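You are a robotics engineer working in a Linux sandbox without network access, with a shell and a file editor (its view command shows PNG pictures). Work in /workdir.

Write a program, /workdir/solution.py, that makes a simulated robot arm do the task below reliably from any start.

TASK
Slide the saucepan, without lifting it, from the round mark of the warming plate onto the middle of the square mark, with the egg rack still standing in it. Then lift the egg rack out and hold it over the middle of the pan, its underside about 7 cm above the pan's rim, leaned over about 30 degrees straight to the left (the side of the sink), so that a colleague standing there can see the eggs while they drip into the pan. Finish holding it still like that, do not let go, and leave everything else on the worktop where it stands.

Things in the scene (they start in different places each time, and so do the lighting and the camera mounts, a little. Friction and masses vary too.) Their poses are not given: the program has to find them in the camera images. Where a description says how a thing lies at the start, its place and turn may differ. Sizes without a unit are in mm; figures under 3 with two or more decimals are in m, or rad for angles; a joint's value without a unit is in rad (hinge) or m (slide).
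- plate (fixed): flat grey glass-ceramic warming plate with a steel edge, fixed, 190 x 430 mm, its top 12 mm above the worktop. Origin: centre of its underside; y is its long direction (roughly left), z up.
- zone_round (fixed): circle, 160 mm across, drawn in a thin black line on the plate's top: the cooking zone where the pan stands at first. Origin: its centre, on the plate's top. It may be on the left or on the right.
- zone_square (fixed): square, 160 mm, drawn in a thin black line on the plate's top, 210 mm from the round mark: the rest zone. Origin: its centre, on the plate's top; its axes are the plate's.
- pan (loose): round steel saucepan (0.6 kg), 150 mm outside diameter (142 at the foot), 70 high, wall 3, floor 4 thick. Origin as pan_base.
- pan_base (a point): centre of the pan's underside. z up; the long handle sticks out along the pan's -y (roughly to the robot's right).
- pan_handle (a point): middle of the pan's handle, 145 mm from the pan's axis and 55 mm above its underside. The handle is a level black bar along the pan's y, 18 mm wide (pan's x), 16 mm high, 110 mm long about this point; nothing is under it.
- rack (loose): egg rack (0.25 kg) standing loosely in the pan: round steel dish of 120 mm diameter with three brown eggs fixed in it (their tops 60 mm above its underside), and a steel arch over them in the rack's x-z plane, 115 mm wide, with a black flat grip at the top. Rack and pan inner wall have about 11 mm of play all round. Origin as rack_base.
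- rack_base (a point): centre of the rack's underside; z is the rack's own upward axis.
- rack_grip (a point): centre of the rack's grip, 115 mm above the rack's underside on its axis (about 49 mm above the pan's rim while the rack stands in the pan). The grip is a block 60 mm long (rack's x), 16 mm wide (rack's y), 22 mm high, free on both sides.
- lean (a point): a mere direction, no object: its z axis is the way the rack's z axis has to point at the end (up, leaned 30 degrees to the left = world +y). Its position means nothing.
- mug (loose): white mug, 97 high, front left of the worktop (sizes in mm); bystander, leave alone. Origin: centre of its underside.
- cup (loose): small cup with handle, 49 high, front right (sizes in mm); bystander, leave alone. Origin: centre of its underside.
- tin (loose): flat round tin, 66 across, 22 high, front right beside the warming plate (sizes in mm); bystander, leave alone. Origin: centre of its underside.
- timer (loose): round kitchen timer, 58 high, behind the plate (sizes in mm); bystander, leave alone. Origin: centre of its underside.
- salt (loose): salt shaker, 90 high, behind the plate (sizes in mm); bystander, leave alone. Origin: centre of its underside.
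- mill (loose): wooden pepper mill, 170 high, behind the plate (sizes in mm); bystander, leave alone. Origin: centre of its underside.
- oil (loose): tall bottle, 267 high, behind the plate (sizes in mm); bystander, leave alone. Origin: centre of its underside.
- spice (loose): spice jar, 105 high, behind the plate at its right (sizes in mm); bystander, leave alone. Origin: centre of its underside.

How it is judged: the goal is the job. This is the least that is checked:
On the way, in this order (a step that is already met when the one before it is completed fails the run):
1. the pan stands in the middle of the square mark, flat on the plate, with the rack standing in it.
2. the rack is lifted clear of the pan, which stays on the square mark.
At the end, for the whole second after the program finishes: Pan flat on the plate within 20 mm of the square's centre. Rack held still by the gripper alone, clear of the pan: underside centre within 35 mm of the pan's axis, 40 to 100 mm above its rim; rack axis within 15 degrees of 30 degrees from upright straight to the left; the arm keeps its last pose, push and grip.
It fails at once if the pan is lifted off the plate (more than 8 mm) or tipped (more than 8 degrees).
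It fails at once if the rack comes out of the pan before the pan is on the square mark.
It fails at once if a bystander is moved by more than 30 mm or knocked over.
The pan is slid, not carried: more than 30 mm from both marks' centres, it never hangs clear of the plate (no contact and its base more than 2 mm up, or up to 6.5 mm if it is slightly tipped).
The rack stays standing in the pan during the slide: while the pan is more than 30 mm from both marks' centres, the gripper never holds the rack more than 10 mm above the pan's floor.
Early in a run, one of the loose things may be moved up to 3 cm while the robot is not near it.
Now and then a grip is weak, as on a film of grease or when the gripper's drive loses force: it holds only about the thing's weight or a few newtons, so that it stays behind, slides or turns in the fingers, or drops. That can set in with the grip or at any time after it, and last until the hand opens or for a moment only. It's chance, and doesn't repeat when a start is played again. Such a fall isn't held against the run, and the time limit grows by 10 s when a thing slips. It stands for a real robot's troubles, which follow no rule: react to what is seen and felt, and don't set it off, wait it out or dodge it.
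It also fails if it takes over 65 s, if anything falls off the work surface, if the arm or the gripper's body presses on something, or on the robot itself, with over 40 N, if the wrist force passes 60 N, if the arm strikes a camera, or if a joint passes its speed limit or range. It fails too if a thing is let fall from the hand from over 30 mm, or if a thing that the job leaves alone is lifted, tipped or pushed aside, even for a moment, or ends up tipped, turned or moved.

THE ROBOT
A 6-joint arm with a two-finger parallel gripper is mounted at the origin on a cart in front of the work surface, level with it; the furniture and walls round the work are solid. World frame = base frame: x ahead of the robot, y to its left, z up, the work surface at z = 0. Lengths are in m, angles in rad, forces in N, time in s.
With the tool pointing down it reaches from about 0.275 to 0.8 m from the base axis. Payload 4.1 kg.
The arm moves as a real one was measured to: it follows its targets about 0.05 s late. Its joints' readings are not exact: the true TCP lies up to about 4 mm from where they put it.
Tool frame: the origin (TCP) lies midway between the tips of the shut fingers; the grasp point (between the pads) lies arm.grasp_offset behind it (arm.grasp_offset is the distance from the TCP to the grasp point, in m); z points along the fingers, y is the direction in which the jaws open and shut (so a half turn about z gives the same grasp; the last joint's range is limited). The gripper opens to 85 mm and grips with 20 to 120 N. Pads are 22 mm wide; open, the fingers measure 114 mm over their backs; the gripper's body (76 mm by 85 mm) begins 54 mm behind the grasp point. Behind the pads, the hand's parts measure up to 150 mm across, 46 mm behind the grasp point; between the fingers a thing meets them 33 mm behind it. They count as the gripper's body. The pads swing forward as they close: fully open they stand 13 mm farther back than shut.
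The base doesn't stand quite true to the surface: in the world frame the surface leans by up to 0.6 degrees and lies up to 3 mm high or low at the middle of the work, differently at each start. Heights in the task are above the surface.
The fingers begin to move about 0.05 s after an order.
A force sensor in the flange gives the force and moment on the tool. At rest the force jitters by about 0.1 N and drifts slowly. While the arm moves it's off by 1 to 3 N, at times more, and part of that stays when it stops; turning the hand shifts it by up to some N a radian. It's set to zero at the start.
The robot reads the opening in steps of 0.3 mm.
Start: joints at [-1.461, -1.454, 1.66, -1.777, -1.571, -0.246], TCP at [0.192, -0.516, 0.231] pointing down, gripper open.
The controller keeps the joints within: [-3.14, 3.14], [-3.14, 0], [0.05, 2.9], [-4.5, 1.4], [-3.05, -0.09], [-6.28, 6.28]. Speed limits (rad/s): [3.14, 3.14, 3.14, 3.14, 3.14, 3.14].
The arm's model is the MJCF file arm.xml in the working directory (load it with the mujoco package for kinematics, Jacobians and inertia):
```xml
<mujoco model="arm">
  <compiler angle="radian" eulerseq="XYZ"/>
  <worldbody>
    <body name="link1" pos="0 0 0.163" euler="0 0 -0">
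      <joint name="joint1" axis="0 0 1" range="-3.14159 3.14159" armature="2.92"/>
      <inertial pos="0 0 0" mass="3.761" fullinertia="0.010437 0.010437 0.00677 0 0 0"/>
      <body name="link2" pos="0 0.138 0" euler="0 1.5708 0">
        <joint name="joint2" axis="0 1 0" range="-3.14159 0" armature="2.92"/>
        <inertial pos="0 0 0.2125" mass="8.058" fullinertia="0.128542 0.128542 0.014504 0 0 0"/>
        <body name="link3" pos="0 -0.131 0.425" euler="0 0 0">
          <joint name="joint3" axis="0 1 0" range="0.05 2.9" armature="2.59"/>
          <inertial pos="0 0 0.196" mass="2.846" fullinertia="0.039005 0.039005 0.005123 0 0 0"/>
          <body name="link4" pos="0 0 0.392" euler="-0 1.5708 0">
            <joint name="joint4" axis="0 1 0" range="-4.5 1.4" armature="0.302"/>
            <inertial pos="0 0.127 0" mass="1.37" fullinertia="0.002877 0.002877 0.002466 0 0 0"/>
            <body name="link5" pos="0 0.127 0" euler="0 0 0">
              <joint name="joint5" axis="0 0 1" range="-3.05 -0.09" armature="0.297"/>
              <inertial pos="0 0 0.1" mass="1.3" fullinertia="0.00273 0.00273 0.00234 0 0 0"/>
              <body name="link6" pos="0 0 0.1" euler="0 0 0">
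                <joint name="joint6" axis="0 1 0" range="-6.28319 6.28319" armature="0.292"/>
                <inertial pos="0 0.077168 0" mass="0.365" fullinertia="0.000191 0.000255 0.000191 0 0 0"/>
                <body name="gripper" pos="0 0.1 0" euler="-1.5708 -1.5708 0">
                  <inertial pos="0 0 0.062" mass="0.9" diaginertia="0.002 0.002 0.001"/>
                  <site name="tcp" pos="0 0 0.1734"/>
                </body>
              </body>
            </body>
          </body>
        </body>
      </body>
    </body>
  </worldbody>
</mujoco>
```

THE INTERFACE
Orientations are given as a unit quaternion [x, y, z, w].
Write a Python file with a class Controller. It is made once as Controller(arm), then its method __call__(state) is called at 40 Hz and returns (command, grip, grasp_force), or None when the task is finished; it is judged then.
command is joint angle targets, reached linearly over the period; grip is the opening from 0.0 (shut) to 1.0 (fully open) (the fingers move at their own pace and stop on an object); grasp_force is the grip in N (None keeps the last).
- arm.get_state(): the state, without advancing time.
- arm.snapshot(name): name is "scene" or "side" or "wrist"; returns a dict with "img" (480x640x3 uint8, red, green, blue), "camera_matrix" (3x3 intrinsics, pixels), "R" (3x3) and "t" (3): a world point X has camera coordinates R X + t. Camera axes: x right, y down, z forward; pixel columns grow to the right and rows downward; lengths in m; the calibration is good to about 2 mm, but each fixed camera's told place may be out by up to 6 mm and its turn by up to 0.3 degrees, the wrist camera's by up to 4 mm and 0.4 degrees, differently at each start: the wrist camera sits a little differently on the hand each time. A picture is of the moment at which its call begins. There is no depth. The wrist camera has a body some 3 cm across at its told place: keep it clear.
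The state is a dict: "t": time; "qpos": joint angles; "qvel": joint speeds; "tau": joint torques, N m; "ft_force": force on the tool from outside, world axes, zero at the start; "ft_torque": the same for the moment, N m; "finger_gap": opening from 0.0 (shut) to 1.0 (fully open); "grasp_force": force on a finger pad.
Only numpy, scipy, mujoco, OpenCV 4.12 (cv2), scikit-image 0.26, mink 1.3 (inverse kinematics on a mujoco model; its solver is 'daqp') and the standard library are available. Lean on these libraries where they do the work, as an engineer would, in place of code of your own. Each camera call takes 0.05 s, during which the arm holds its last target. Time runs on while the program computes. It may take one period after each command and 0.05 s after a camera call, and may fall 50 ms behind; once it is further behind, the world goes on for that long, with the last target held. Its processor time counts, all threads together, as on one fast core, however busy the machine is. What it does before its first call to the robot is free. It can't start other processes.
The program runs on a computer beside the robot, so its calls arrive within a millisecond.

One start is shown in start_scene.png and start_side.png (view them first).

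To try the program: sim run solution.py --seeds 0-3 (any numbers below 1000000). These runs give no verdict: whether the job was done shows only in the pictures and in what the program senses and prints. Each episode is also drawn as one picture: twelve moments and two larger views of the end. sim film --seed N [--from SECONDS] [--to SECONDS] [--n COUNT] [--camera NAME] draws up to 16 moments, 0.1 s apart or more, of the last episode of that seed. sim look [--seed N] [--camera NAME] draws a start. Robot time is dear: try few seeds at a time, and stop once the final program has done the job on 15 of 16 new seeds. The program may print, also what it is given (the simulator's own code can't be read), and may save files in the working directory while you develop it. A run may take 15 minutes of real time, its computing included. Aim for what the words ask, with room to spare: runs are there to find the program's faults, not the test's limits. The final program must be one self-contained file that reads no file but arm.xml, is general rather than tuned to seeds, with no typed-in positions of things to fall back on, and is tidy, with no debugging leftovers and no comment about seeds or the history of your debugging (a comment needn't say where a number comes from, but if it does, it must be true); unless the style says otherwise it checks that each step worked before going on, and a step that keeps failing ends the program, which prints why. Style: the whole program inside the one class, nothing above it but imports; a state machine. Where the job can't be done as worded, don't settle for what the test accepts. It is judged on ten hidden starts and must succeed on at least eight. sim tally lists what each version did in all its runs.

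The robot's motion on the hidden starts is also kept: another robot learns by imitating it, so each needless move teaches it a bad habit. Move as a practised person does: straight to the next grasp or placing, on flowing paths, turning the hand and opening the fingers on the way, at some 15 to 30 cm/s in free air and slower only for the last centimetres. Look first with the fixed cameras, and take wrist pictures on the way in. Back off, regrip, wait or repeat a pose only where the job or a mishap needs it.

View /workdir/start_scene.png

View /workdir/start_side.png

```bash
cd /workdir; ls -la; sim --help; sim run --help; sim look --help; sim film --help; nproc; python --version
```

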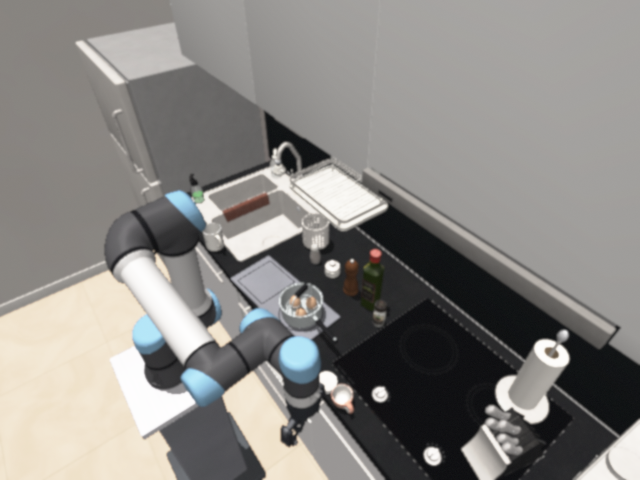

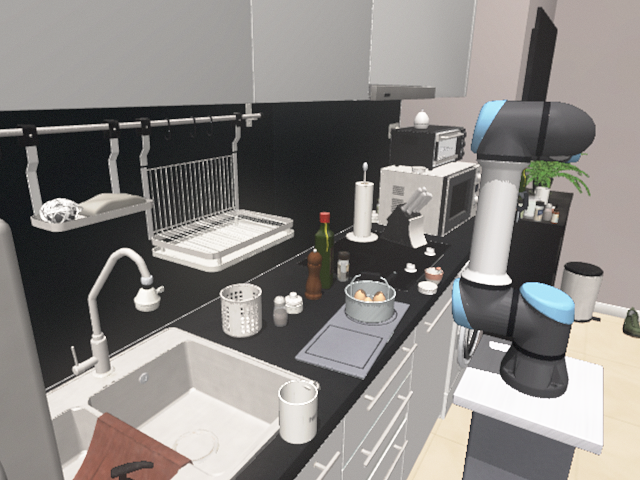

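```text
total 808
drwxr-xr-x  3 agent agent   4096 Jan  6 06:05 .
drwxr-xr-x 23 root  root    4096 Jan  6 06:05 ..
-rw-r--r--  1 agent agent   1908 Jan  1  1970 arm.xml
drwxr-xr-x  2 agent agent   4096 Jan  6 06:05 pics
-rw-r--r--  1 agent agent 337014 Jan  1  1970 start_scene.png
-rw-r--r--  1 agent agent 469134 Jan  1  1970 start_side.png
usage: sim [-h] {run,look,film,tally} ...

positional arguments:
  {run,look,film,tally}

options:
  -h, --help            show this help message and exit
usage: sim run [-h] [--seeds SEEDS] [--film] program

positional arguments:
  program

options:
  -h, --help     show this help message and exit
  --seeds SEEDS
  --film
usage: sim look [-h] [--seed SEED] [--camera CAMERA]

options:
  -h, --help       show this help message and exit
  --seed SEED
  --camera CAMERA
usage: sim film [-h] [--seed SEED] [--from START] [--to STOP] [--n N]
                [--camera CAMERA]

options:
  -h, --help       show this help message and exit
  --seed SEED
  --from START
  --to STOP
  --n N
  --camera CAMERA
4
Python 3.13.15
```

```bash
cd /workdir; sim look --seed 1; sim look --seed 2 --camera side; sim look --seed 2 --camera wrist; ls pics; sim tally
```

```text
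picture: /workdir/pics/look_1.png
picture: /workdir/pics/look_2.png
picture: /workdir/pics/look_3.png
look_1.png
look_2.png
look_3.png
no runs yet
```

View /workdir/pics/look_1.png

View /workdir/pics/look_2.png

View /workdir/pics/look_3.png

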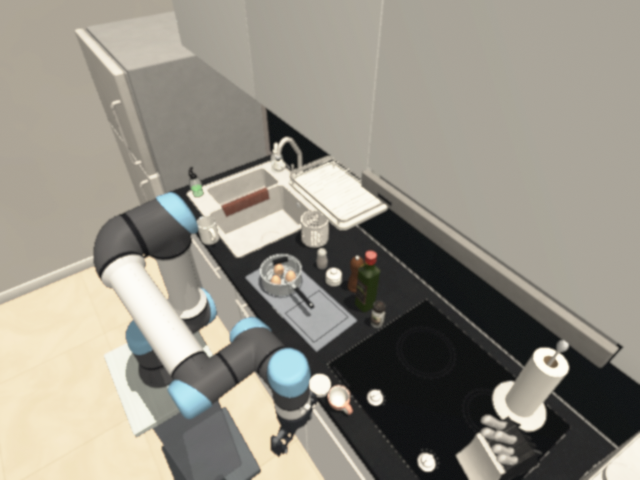

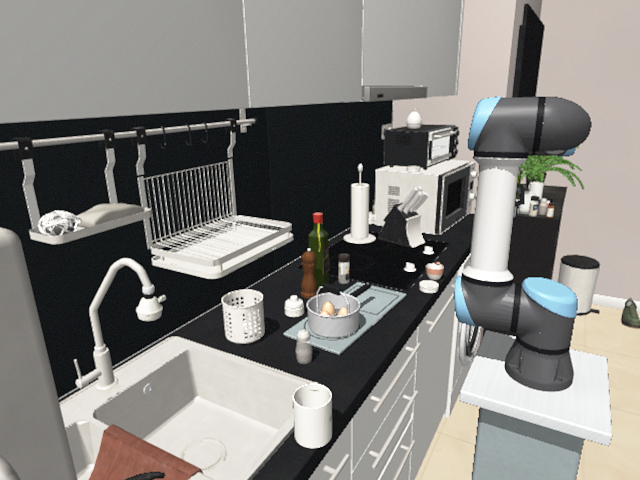

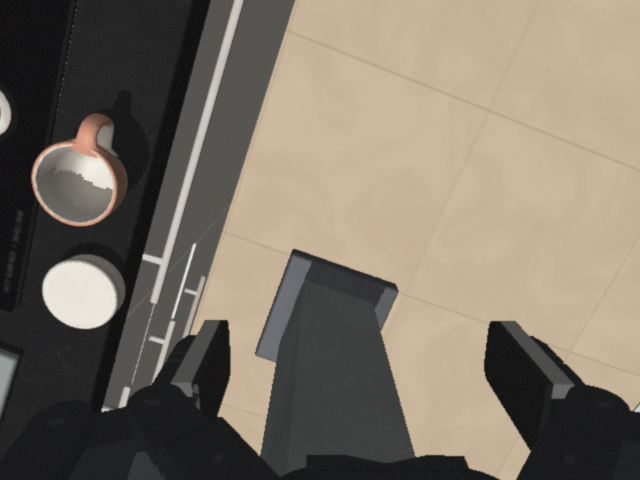

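```bash
cd /workdir; mkdir -p data dev; cat > dev/cap0.py <<'E'
import numpy as np, pickle, os, glob
class Controller:
    def __init__(self, arm):
        self.arm=arm
    def __call__(self, s):
        d={n:self.arm.snapshot(n) for n in ("scene","side","wrist")}
        d['state']=s; d['go']=self.arm.grasp_offset
        import hashlib
        h=hashlib.md5(d['scene']['t'].tobytes()).hexdigest()[:6]
        pickle.dump(d,open(f'/workdir/data/start_{h}.pkl','wb'))
        print(h, s, self.arm.grasp_offset, [a for a in dir(self.arm) if not a.startswith('_')])
        for n in ("scene","side","wrist"):
            print(n, d[n]['camera_matrix'].round(1).tolist(), (-d[n]['R'].T@d[n]['t']).round(3), d[n]['R'].round(3).tolist())
        return None
E
time sim run dev/cap0.py --seeds 0-3; ls data pics
```

```text
seed 0: ran (1.45 s)
  peaks (forces smoothed over 0.04 s; joint_speed as a share of its limit): {'wrist_N': 0.01, 'joint_speed': 0.0}
  printed:
    97d729 {'t': 0.0, 'qpos': array([-1.461096, -1.4535  ,  1.660008, -1.777296, -1.5708  , -0.246108]), 'qvel': array([ 1.66414762e-03, -9.09710123e-04, -4.09622830e-03, -1.03228468e-03,
           -3.23790790e-03, -5.36520366e-05]), 'tau': array([-5.57546355e-02, -2.76527787e+01, -2.26840447e+01, -2.56540255e+00,
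           -4.75849758e-03,  1.89221519e-02]), 'ft_force': array([0., 0., 0.]), 'ft_torque': array([-5.19305724e-05, -7.30679744e-04,  4.41995776e-04]), 'grasp_force': 0.0, 'finger_gap': 1.001463700234192} 0.0187 ['MotionError', 'get_state', 'grasp_offset', 'snapshot']
    scene [[416.0, 0.0, 318.7], [0.0, 416.0, 237.2], [0.0, 0.0, 1.0]] [-0.004 -0.892  1.232] [[0.809, -0.587, -0.028], [-0.42, -0.544, -0.727], [0.411, 0.6, -0.686]]
    side [[449.5, 0.0, 317.1], [0.0, 449.5, 240.1], [0.0, 0.0, 1.0]] [-0.033  1.079  0.65 ] [[-0.87, -0.493, -0.017], [-0.138, 0.277, -0.951], [0.473, -0.825, -0.309]]
    wrist [[436.7, 0.0, 317.3], [0.0, 436.7, 238.3], [0.0, 0.0, 1.0]] [ 0.229 -0.578  0.374] [[-0.938, -0.347, -0.0], [-0.333, 0.899, 0.283], [-0.098, 0.266, -0.959]]
seed 1: ran (1.45 s)
  peaks (forces smoothed over 0.04 s; joint_speed as a share of its limit): {'wrist_N': 0.02, 'joint_speed': 0.0}
  printed:
    9bbd68 {'t': 0.0, 'qpos': array([-1.461096, -1.4535  ,  1.659996, -1.777296, -1.5708  , -0.246096]), 'qvel': array([-6.48812959e-04,  8.52951906e-04, -3.38612125e-03, -9.65669000e-06,
            4.14424480e-03,  3.04899281e-03]), 'tau': array([  0.28152127, -27.91608638, -22.6300385 ,  -2.55007926,
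             0.0618499 ,   0.0442499 ]), 'ft_force': array([0., 0., 0.]), 'ft_torque': array([0.00846899, 0.00564567, 0.00319121]), 'grasp_force': 0.0, 'finger_gap': 1.001463700234192} 0.0187 ['MotionError', 'get_state', 'grasp_offset', 'snapshot']
    scene [[416.0, 0.0, 318.7], [0.0, 416.0, 237.2], [0.0, 0.0, 1.0]] [ 0.022 -0.866  1.242] [[0.814, -0.58, -0.009], [-0.405, -0.558, -0.724], [0.415, 0.594, -0.689]]
    side [[449.5, 0.0, 317.1], [0.0, 449.5, 240.1], [0.0, 0.0, 1.0]] [-0.01   1.088  0.669] [[-0.879, -0.478, 0.0], [-0.157, 0.289, -0.944], [0.451, -0.83, -0.329]]
    wrist [[436.7, 0.0, 317.3], [0.0, 436.7, 238.3], [0.0, 0.0, 1.0]] [ 0.229 -0.578  0.374] [[-0.938, -0.347, -0.0], [-0.333, 0.899, 0.283], [-0.098, 0.266, -0.959]]
seed 2: ran (1.45 s)
  peaks (forces smoothed over 0.04 s; joint_speed as a share of its limit): {'wrist_N': 0.01, 'joint_speed': 0.0}
  printed:
    e9dd5e {'t': 0.0, 'qpos': array([-1.461096, -1.4535  ,  1.659996, -1.777296, -1.5708  , -0.246096]), 'qvel': array([-0.00094474, -0.00133883,  0.00242571,  0.00138233,  0.00264382,
           -0.00352722]), 'tau': array([-1.34727474e-01, -2.77123156e+01, -2.26928993e+01, -2.56838435e+00,
           -3.94212523e-03, -3.41121333e-02]), 'ft_force': array([0., 0., 0.]), 'ft_torque': array([-0.00013001,  0.00123036,  0.00092781]), 'grasp_force': 0.0, 'finger_gap': 1.001463700234192} 0.0187 ['MotionError', 'get_state', 'grasp_offset', 'snapshot']
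    scene [[416.0, 0.0, 318.7], [0.0, 416.0, 237.2], [0.0, 0.0, 1.0]] [-0.011 -0.894  1.235] [[0.819, -0.573, 0.0], [-0.393, -0.562, -0.727], [0.417, 0.596, -0.686]]
    side [[449.5, 0.0, 317.1], [0.0, 449.5, 240.1], [0.0, 0.0, 1.0]] [-0.012  1.078  0.665] [[-0.866, -0.499, -0.03], [-0.135, 0.291, -0.947], [0.481, -0.817, -0.319]]
    wrist [[436.7, 0.0, 317.3], [0.0, 436.7, 238.3], [0.0, 0.0, 1.0]] [ 0.229 -0.578  0.374] [[-0.938, -0.347, -0.0], [-0.333, 0.899, 0.283], [-0.098, 0.266, -0.959]]
seed 3: ran (1.45 s)
  peaks (forces smoothed over 0.04 s; joint_speed as a share of its limit): {'wrist_N': 0.02, 'joint_speed': 0.0}
  printed:
    a5c546 {'t': 0.0, 'qpos': array([-1.461096, -1.4535  ,  1.659996, -1.777296, -1.5708  , -0.246096]), 'qvel': array([-0.00198675,  0.00187614,  0.00052249,  0.00197326, -0.00134434,
           -0.00198841]), 'tau': array([-3.08887031e-01, -2.79735425e+01, -2.26738131e+01, -2.50700415e+00,
            5.91916191e-03, -6.85315892e-03]), 'ft_force': array([0., 0., 0.]), 'ft_torque': array([-0.00666717,  0.00104426,  0.00508255]), 'grasp_force': 0.0, 'finger_gap': 1.001463700234192} 0.0187 ['MotionError', 'get_state', 'grasp_offset', 'snapshot']
    scene [[416.0, 0.0, 318.7], [0.0, 416.0, 237.2], [0.0, 0.0, 1.0]] [-0.011 -0.877  1.236] [[0.835, -0.549, 0.027], [-0.358, -0.58, -0.731], [0.417, 0.601, -0.681]]
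    side [[449.5, 0.0, 317.1], [0.0, 449.5, 240.1], [0.0, 0.0, 1.0]] [-0.04   1.078  0.65 ] [[-0.854, -0.521, 0.018], [-0.18, 0.262, -0.948], [0.489, -0.813, -0.317]]
    wrist [[436.7, 0.0, 317.3], [0.0, 436.7, 238.3], [0.0, 0.0, 1.0]] [ 0.229 -0.578  0.374] [[-0.938, -0.347, -0.0], [-0.333, 0.899, 0.283], [-0.098, 0.266, -0.959]]
4 run
data:
start_97d729.pkl
start_9bbd68.pkl
start_a5c546.pkl
start_e9dd5e.pkl

pics:
look_1.png
look_2.png
look_3.png

real	0m11.938s
user	0m0.028s
sys	0m0.008s
```

```bash
cd /workdir; cat > dev/util.py <<'E'
import numpy as np, cv2, pickle, glob
def proj(s,P):
    c=P@s['R'].T+s['t']; u=c@s['camera_matrix'].T
    return u[...,:2]/u[...,2:]
def ortho(s,z,x0=0.2,x1=0.8,y0=-0.45,y1=0.45,res=0.001):
    xs=np.arange(x1,x0,-res); ys=np.arange(y1,y0,-res)
    X,Y=np.meshgrid(xs,ys,indexing='ij')
    u=proj(s,np.stack([X,Y,np.full_like(X,z)],-1)).astype(np.float32)
    return cv2.remap(s['img'],u[...,0],u[...,1],cv2.INTER_CUBIC)
def save(p,im): cv2.imwrite(p,im[...,::-1])
E
cat > dev/v.py <<'E'
from util import *
rows=[]
for h in "97d729 9bbd68 e9dd5e a5c546".split():
    d=pickle.load(open(f'/workdir/data/start_{h}.pkl','rb'))
    rows.append(np.hstack([ortho(d[n],0.012,0.25,0.7) for n in('scene','side')]))
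save('/workdir/pics/o.png',np.vstack(rows))
E
cd dev; python v.py
```

View /workdir/pics/o.png

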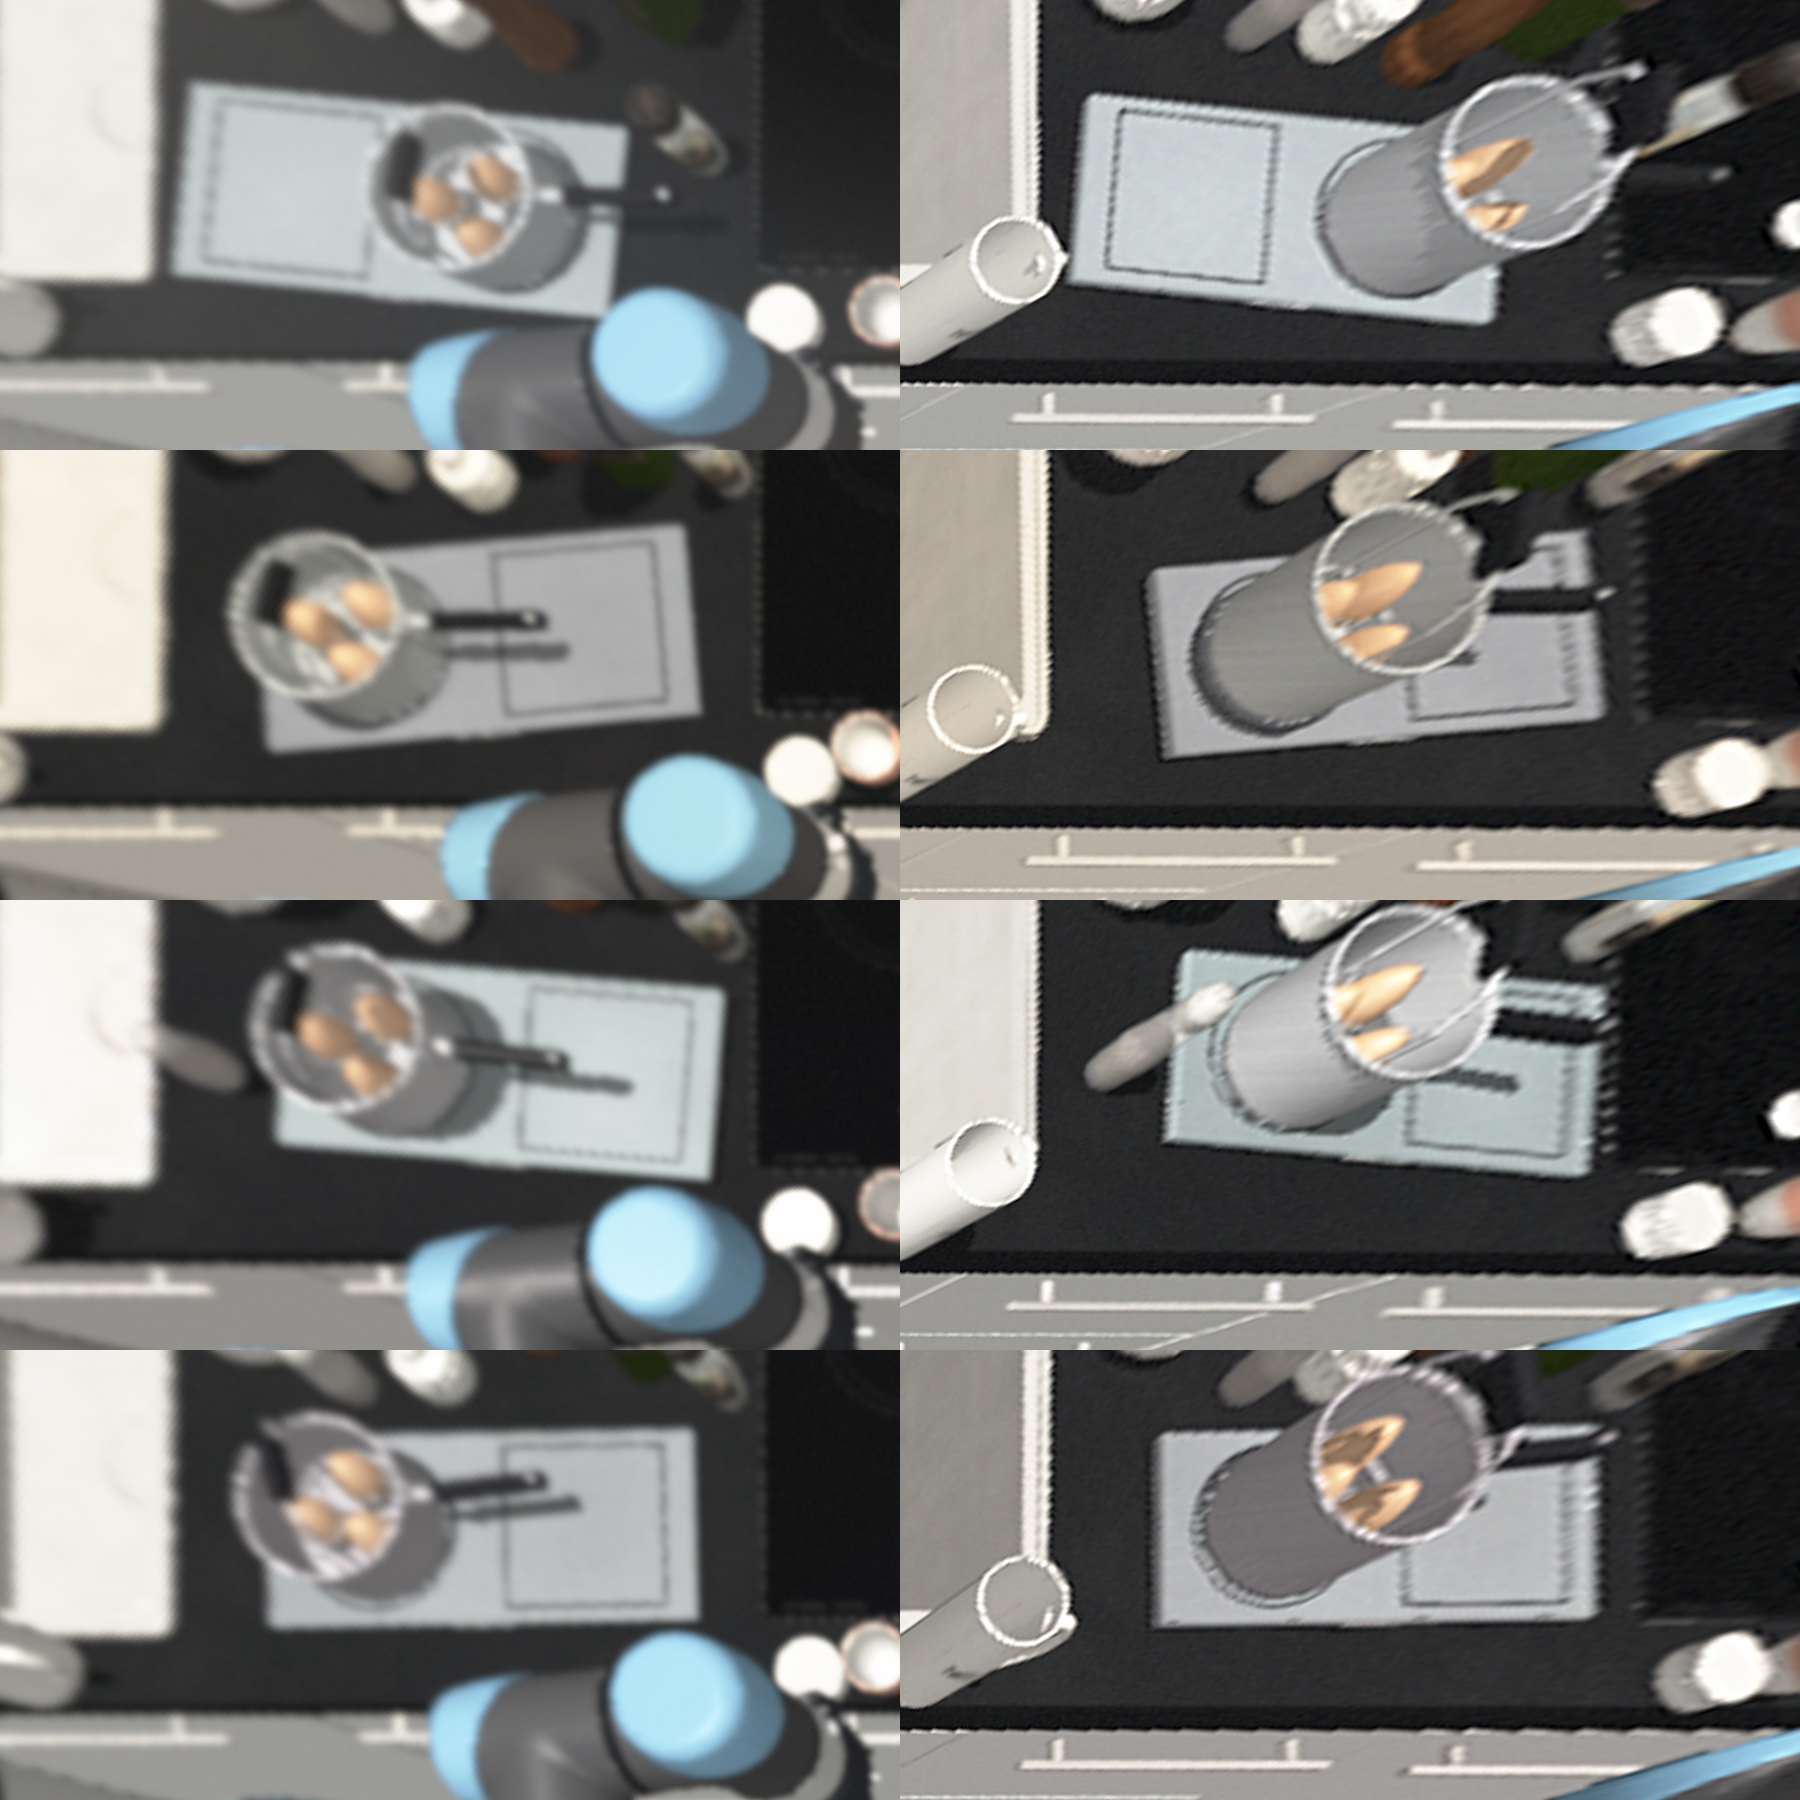

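```bash
cd /workdir; for s in $(seq 4 27); do p=$(sim look --seed $s --camera scene | awk '{print $2}'); mv $p data/scene_$s.png; done; python - <<'E'
import cv2,numpy as np
ims=[cv2.resize(cv2.imread(f'/workdir/data/scene_{s}.png')[215:415,195:425],None,fx=2,fy=2,interpolation=cv2.INTER_CUBIC) for s in range(4,28)]
for s,i in zip(range(4,28),ims): cv2.putText(i,str(s),(400,30),0,1,(0,255,255),2)
for k in range(2):
    cv2.imwrite(f'/workdir/pics/m{k}.png',np.vstack([np.hstack(ims[k*12+r*4:k*12+r*4+4]) for r in range(3)]))
E
```

View /workdir/pics/m0.png

View /workdir/pics/m1.png

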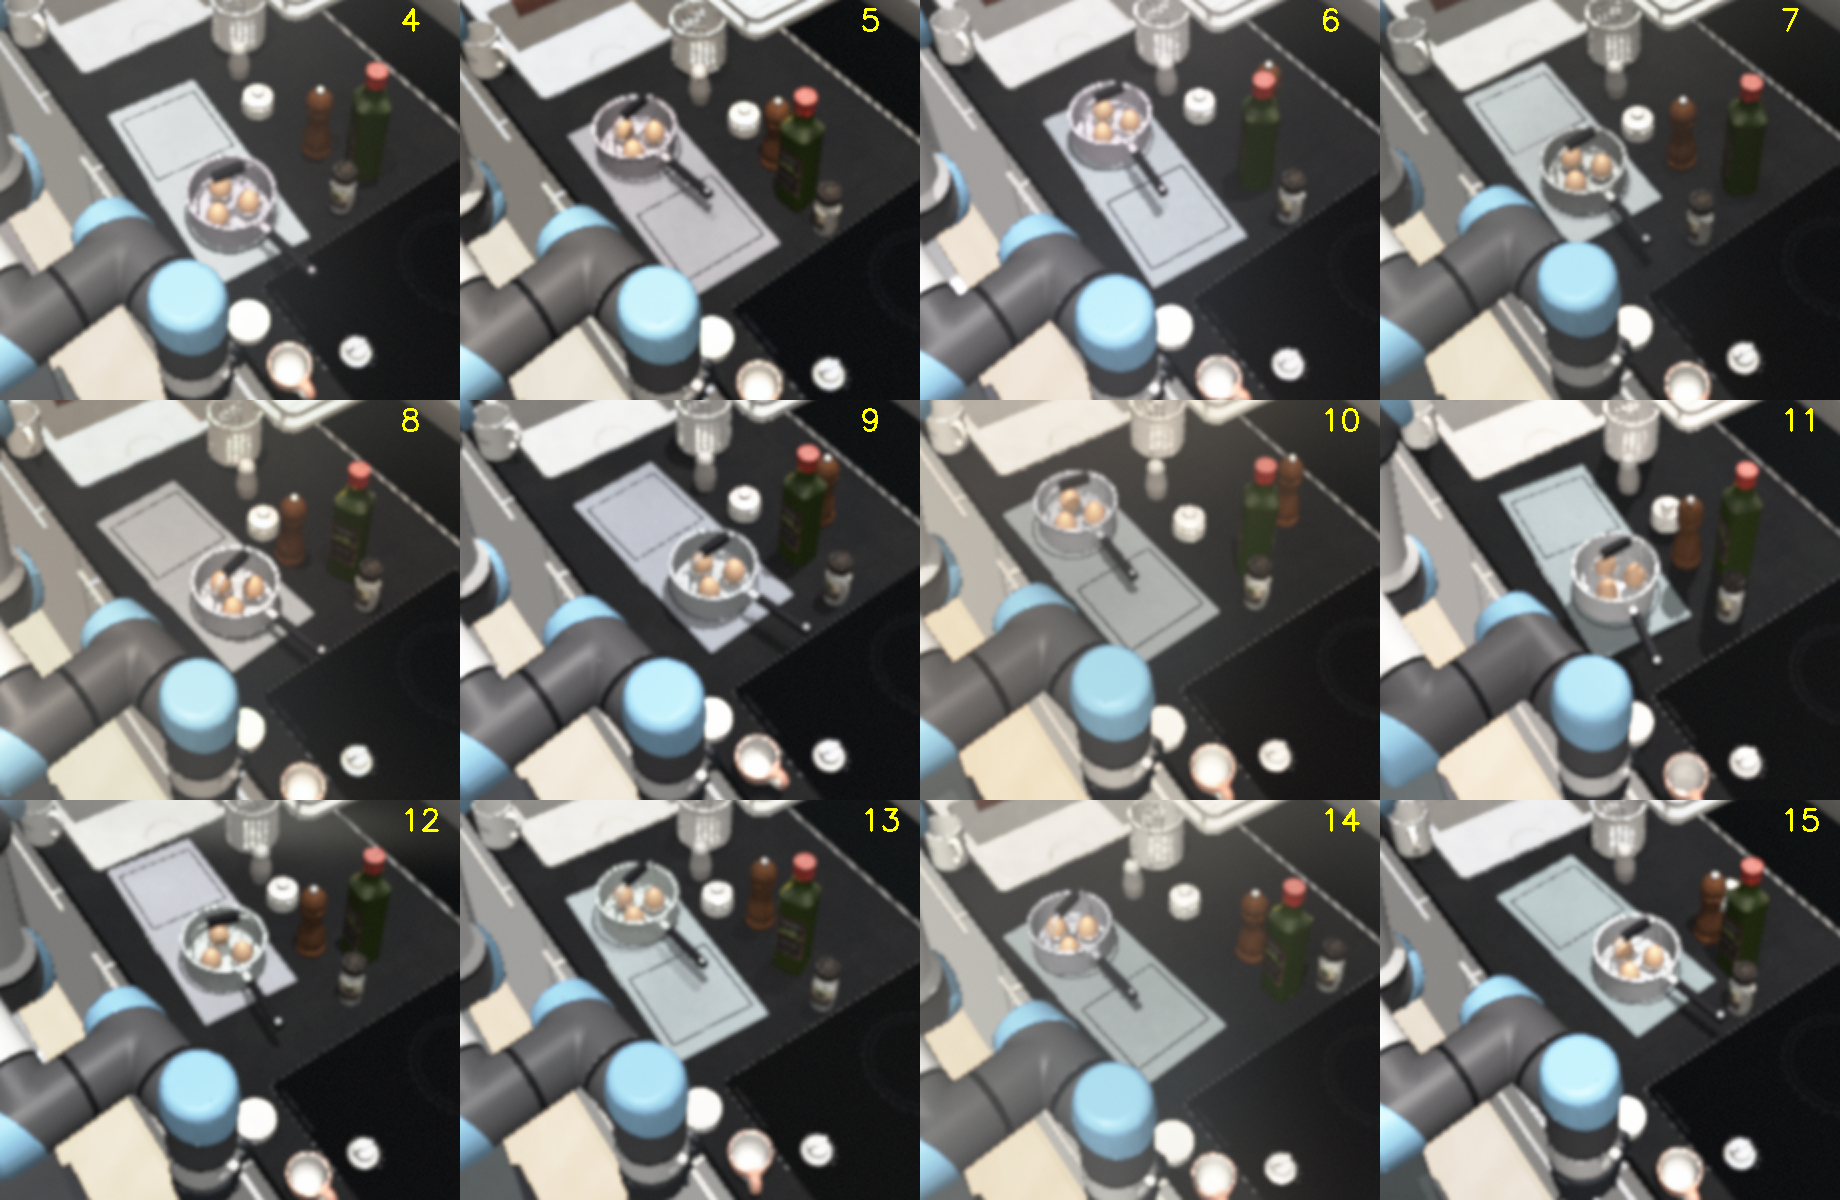

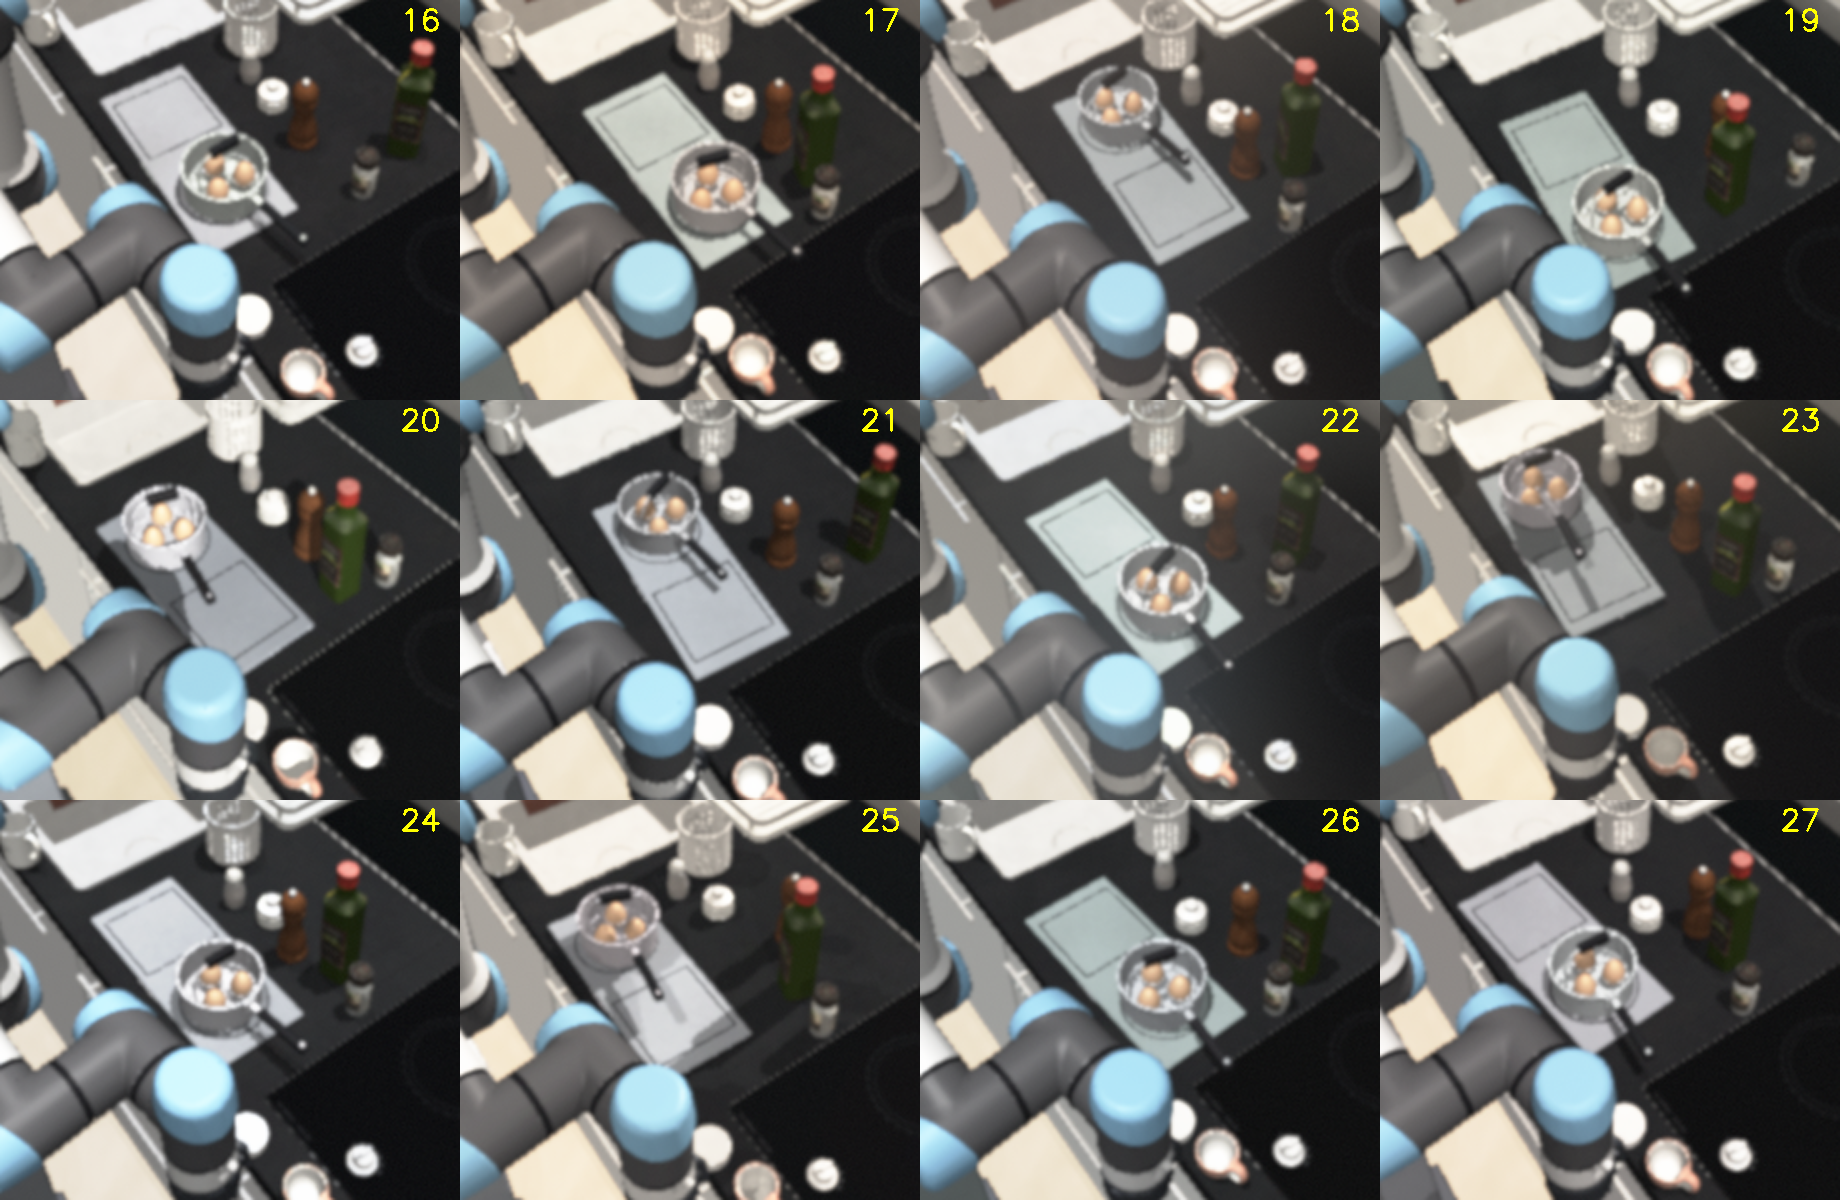

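```bash
cd /workdir/dev; cat > rough.py <<'E'
import numpy as np, cv2, time
def proj(s,P):
    u=(P@s['R'].T+s['t'])@s['camera_matrix'].T
    return u[...,:2]/u[...,2:]
RES=0.003; X0,Y0=0.2,-0.55; NX,NY=200,367
def top(s,z):
    H=s['camera_matrix']@np.c_[s['R'][:,1]*RES,s['R'][:,0]*RES,s['R']@[X0,Y0,z]+s['t']]
    g=cv2.cvtColor(s['img'],cv2.COLOR_RGB2GRAY).astype(np.float32)
    return cv2.warpPerspective(np.log(g+20),H,(NY,NX),flags=cv2.INTER_LINEAR|cv2.WARP_INVERSE_MAP)
def rough(views):
    k=cv2.getStructuringElement(cv2.MORPH_ELLIPSE,(5,5))
    g=(np.arange(61)-30)*RES; r=np.hypot(*np.meshgrid(g,g))
    ring=np.exp(-.5*((r-.0735)/.004)**2).astype(np.float32); ring/=ring.sum()
    sc=[cv2.filter2D(np.minimum(cv2.morphologyEx(top(v,.082),cv2.MORPH_TOPHAT,k),.2),-1,ring) for v in views]
    S=cv2.dilate(sc[0],k)*cv2.dilate(sc[1],k); S=cv2.GaussianBlur(S,(0,0),1.5)
    i,j=np.unravel_index(S.argmax(),S.shape); pan=np.array([X0+i*RES,Y0+j*RES])
    D=sum(np.minimum(cv2.morphologyEx(top(v,.012),cv2.MORPH_BLACKHAT,k),.2) for v in views)
    Y,X=np.meshgrid((np.arange(81)-40)*RES,(np.arange(81)-40)*RES)
    best=(0,)
    for a in np.radians(np.arange(-20,21,2.5)):
        m=np.maximum(abs(X*np.cos(a)+Y*np.sin(a)),abs(-X*np.sin(a)+Y*np.cos(a)))
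        T=np.exp(-.5*((m-.08)/.004)**2).astype(np.float32);T/=T.sum()
        Q=cv2.filter2D(D,-1,T)
        yy,xx=np.meshgrid(Y0+np.arange(NY)*RES,X0+np.arange(NX)*RES)
        for sg in(1,-1):
            Qm=Q*(np.hypot(xx-pan[0]+sg*.21*np.sin(a),yy-pan[1]-sg*.21*np.cos(a))<.045)
            i,j=np.unravel_index(Qm.argmax(),Q.shape)
            if Qm[i,j]>best[0]: best=(Qm[i,j],X0+i*RES,Y0+j*RES,a)
    return pan,S.max(),best
if __name__=='__main__':
    import pickle
    for h in "97d729 9bbd68 e9dd5e a5c546".split():
        d=pickle.load(open(f'/workdir/data/start_{h}.pkl','rb'));t=time.time()
        print(rough([d['scene'],d['side']]),time.time()-t)
E
python rough.py
cat > cap1_body.py <<'E'
import mujoco, mink, pickle, hashlib
from scipy.spatial.transform import Rotation as Rot
class Controller:
    def __init__(self, arm):
        self.arm=arm
        self.m=mujoco.MjModel.from_xml_path('arm.xml'); self.cfg=mink.Configuration(self.m)
        self.task=mink.FrameTask('tcp','site',1.,1.)
        self.g=self.run(); self.log=[]; self.pics=[]
    def ik(self,p):
        R=Rot.from_euler('z',p[3]).as_matrix()@np.diag([1,-1,-1.])
        self.task.set_target(mink.SE3.from_rotation_and_translation(mink.SO3.from_matrix(R),p[:3]))
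        for _ in range(2): self.cfg.integrate_inplace(mink.solve_ik(self.cfg,[self.task],1.,'daqp',1e-9),1.)
        return self.cfg.q
    def snap(self,n,tag=''):
        s0=self.arm.get_state(); v=self.arm.snapshot(n); v.update(name=n,state=s0,tag=tag); self.pics.append(v); return v
    def mv(self,b,T,shots=()):
        a=self.p.copy(); n=int(T*40)
        for i in range(1,n+1):
            u=i/n; self.p=a+(b-a)*u**3*(10-15*u+6*u*u)
            if i in [int(x*n) for x in shots]: self.snap('wrist')
            yield self.ik(self.p),self.grip,40
    def run(self):
        self.cfg.update(self.s['qpos']); T=self.cfg.get_transform_frame_to_world('tcp','site'); R=T.rotation().as_matrix()
        print(T.translation(),R.round(3))
        self.p=np.r_[T.translation(),np.arctan2(R[1,0],R[0,0])]; self.grip=1.
        y0=self.p[3]; yaw=y0-np.radians(20)
        v=[self.snap('scene'),self.snap('side')]; self.snap('wrist')
        pan,_,sq=rough(v); print(pan,sq)
        yield from self.mv(np.r_[pan+[0,-.145],.2,yaw],2.6,(.6,.8))
        self.snap('wrist'); self.grip=.55
        yield from self.mv(np.r_[pan+[0,-.145],.13,yaw],.6)
        self.snap('wrist');self.snap('side');self.snap('scene')
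        yield from self.mv(np.r_[pan+[0,-.12],.2,yaw],.6)
        yield from self.mv(np.r_[pan,.2,yaw-np.pi/2],1.4,(.7,))
        self.snap('wrist')
        yield from self.mv(np.r_[pan,.165,yaw-np.pi/2],.4)
        self.snap('wrist');self.snap('side');self.snap('scene')
        h=hashlib.md5(v[0]['t'].tobytes()).hexdigest()[:6]
        pickle.dump(dict(pics=self.pics,log=self.log),open(f'/workdir/data/hover_{h}.pkl','wb')); print(h)
    def __call__(self,s):
        self.s=s; r=next(self.g,None); self.log.append((s,r)); return r
E
(sed '/^if __name__/,$d' rough.py; cat cap1_body.py) > cap1.py
```

```text
(array([ 0.479, -0.043]), np.float32(0.004109075), (np.float32(0.1386517), np.float64(0.503), np.float64(0.15799999999999992), np.float64(-0.08726646259971647))) 0.5375339984893799
(array([0.503, 0.074]), np.float32(0.0054800734), (np.float32(0.10338906), np.float64(0.518), np.float64(-0.13000000000000006), np.float64(0.08726646259971647))) 0.5231046676635742
(array([0.539, 0.059]), np.float32(0.007174084), (np.float32(0.092395835), np.float64(0.527), np.float64(-0.15700000000000003), np.float64(-0.08726646259971647))) 0.546328067779541
(array([0.524, 0.074]), np.float32(0.007144547), (np.float32(0.1177298), np.float64(0.527), np.float64(-0.13300000000000006), np.float64(0.0))) 0.4596121311187744
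```

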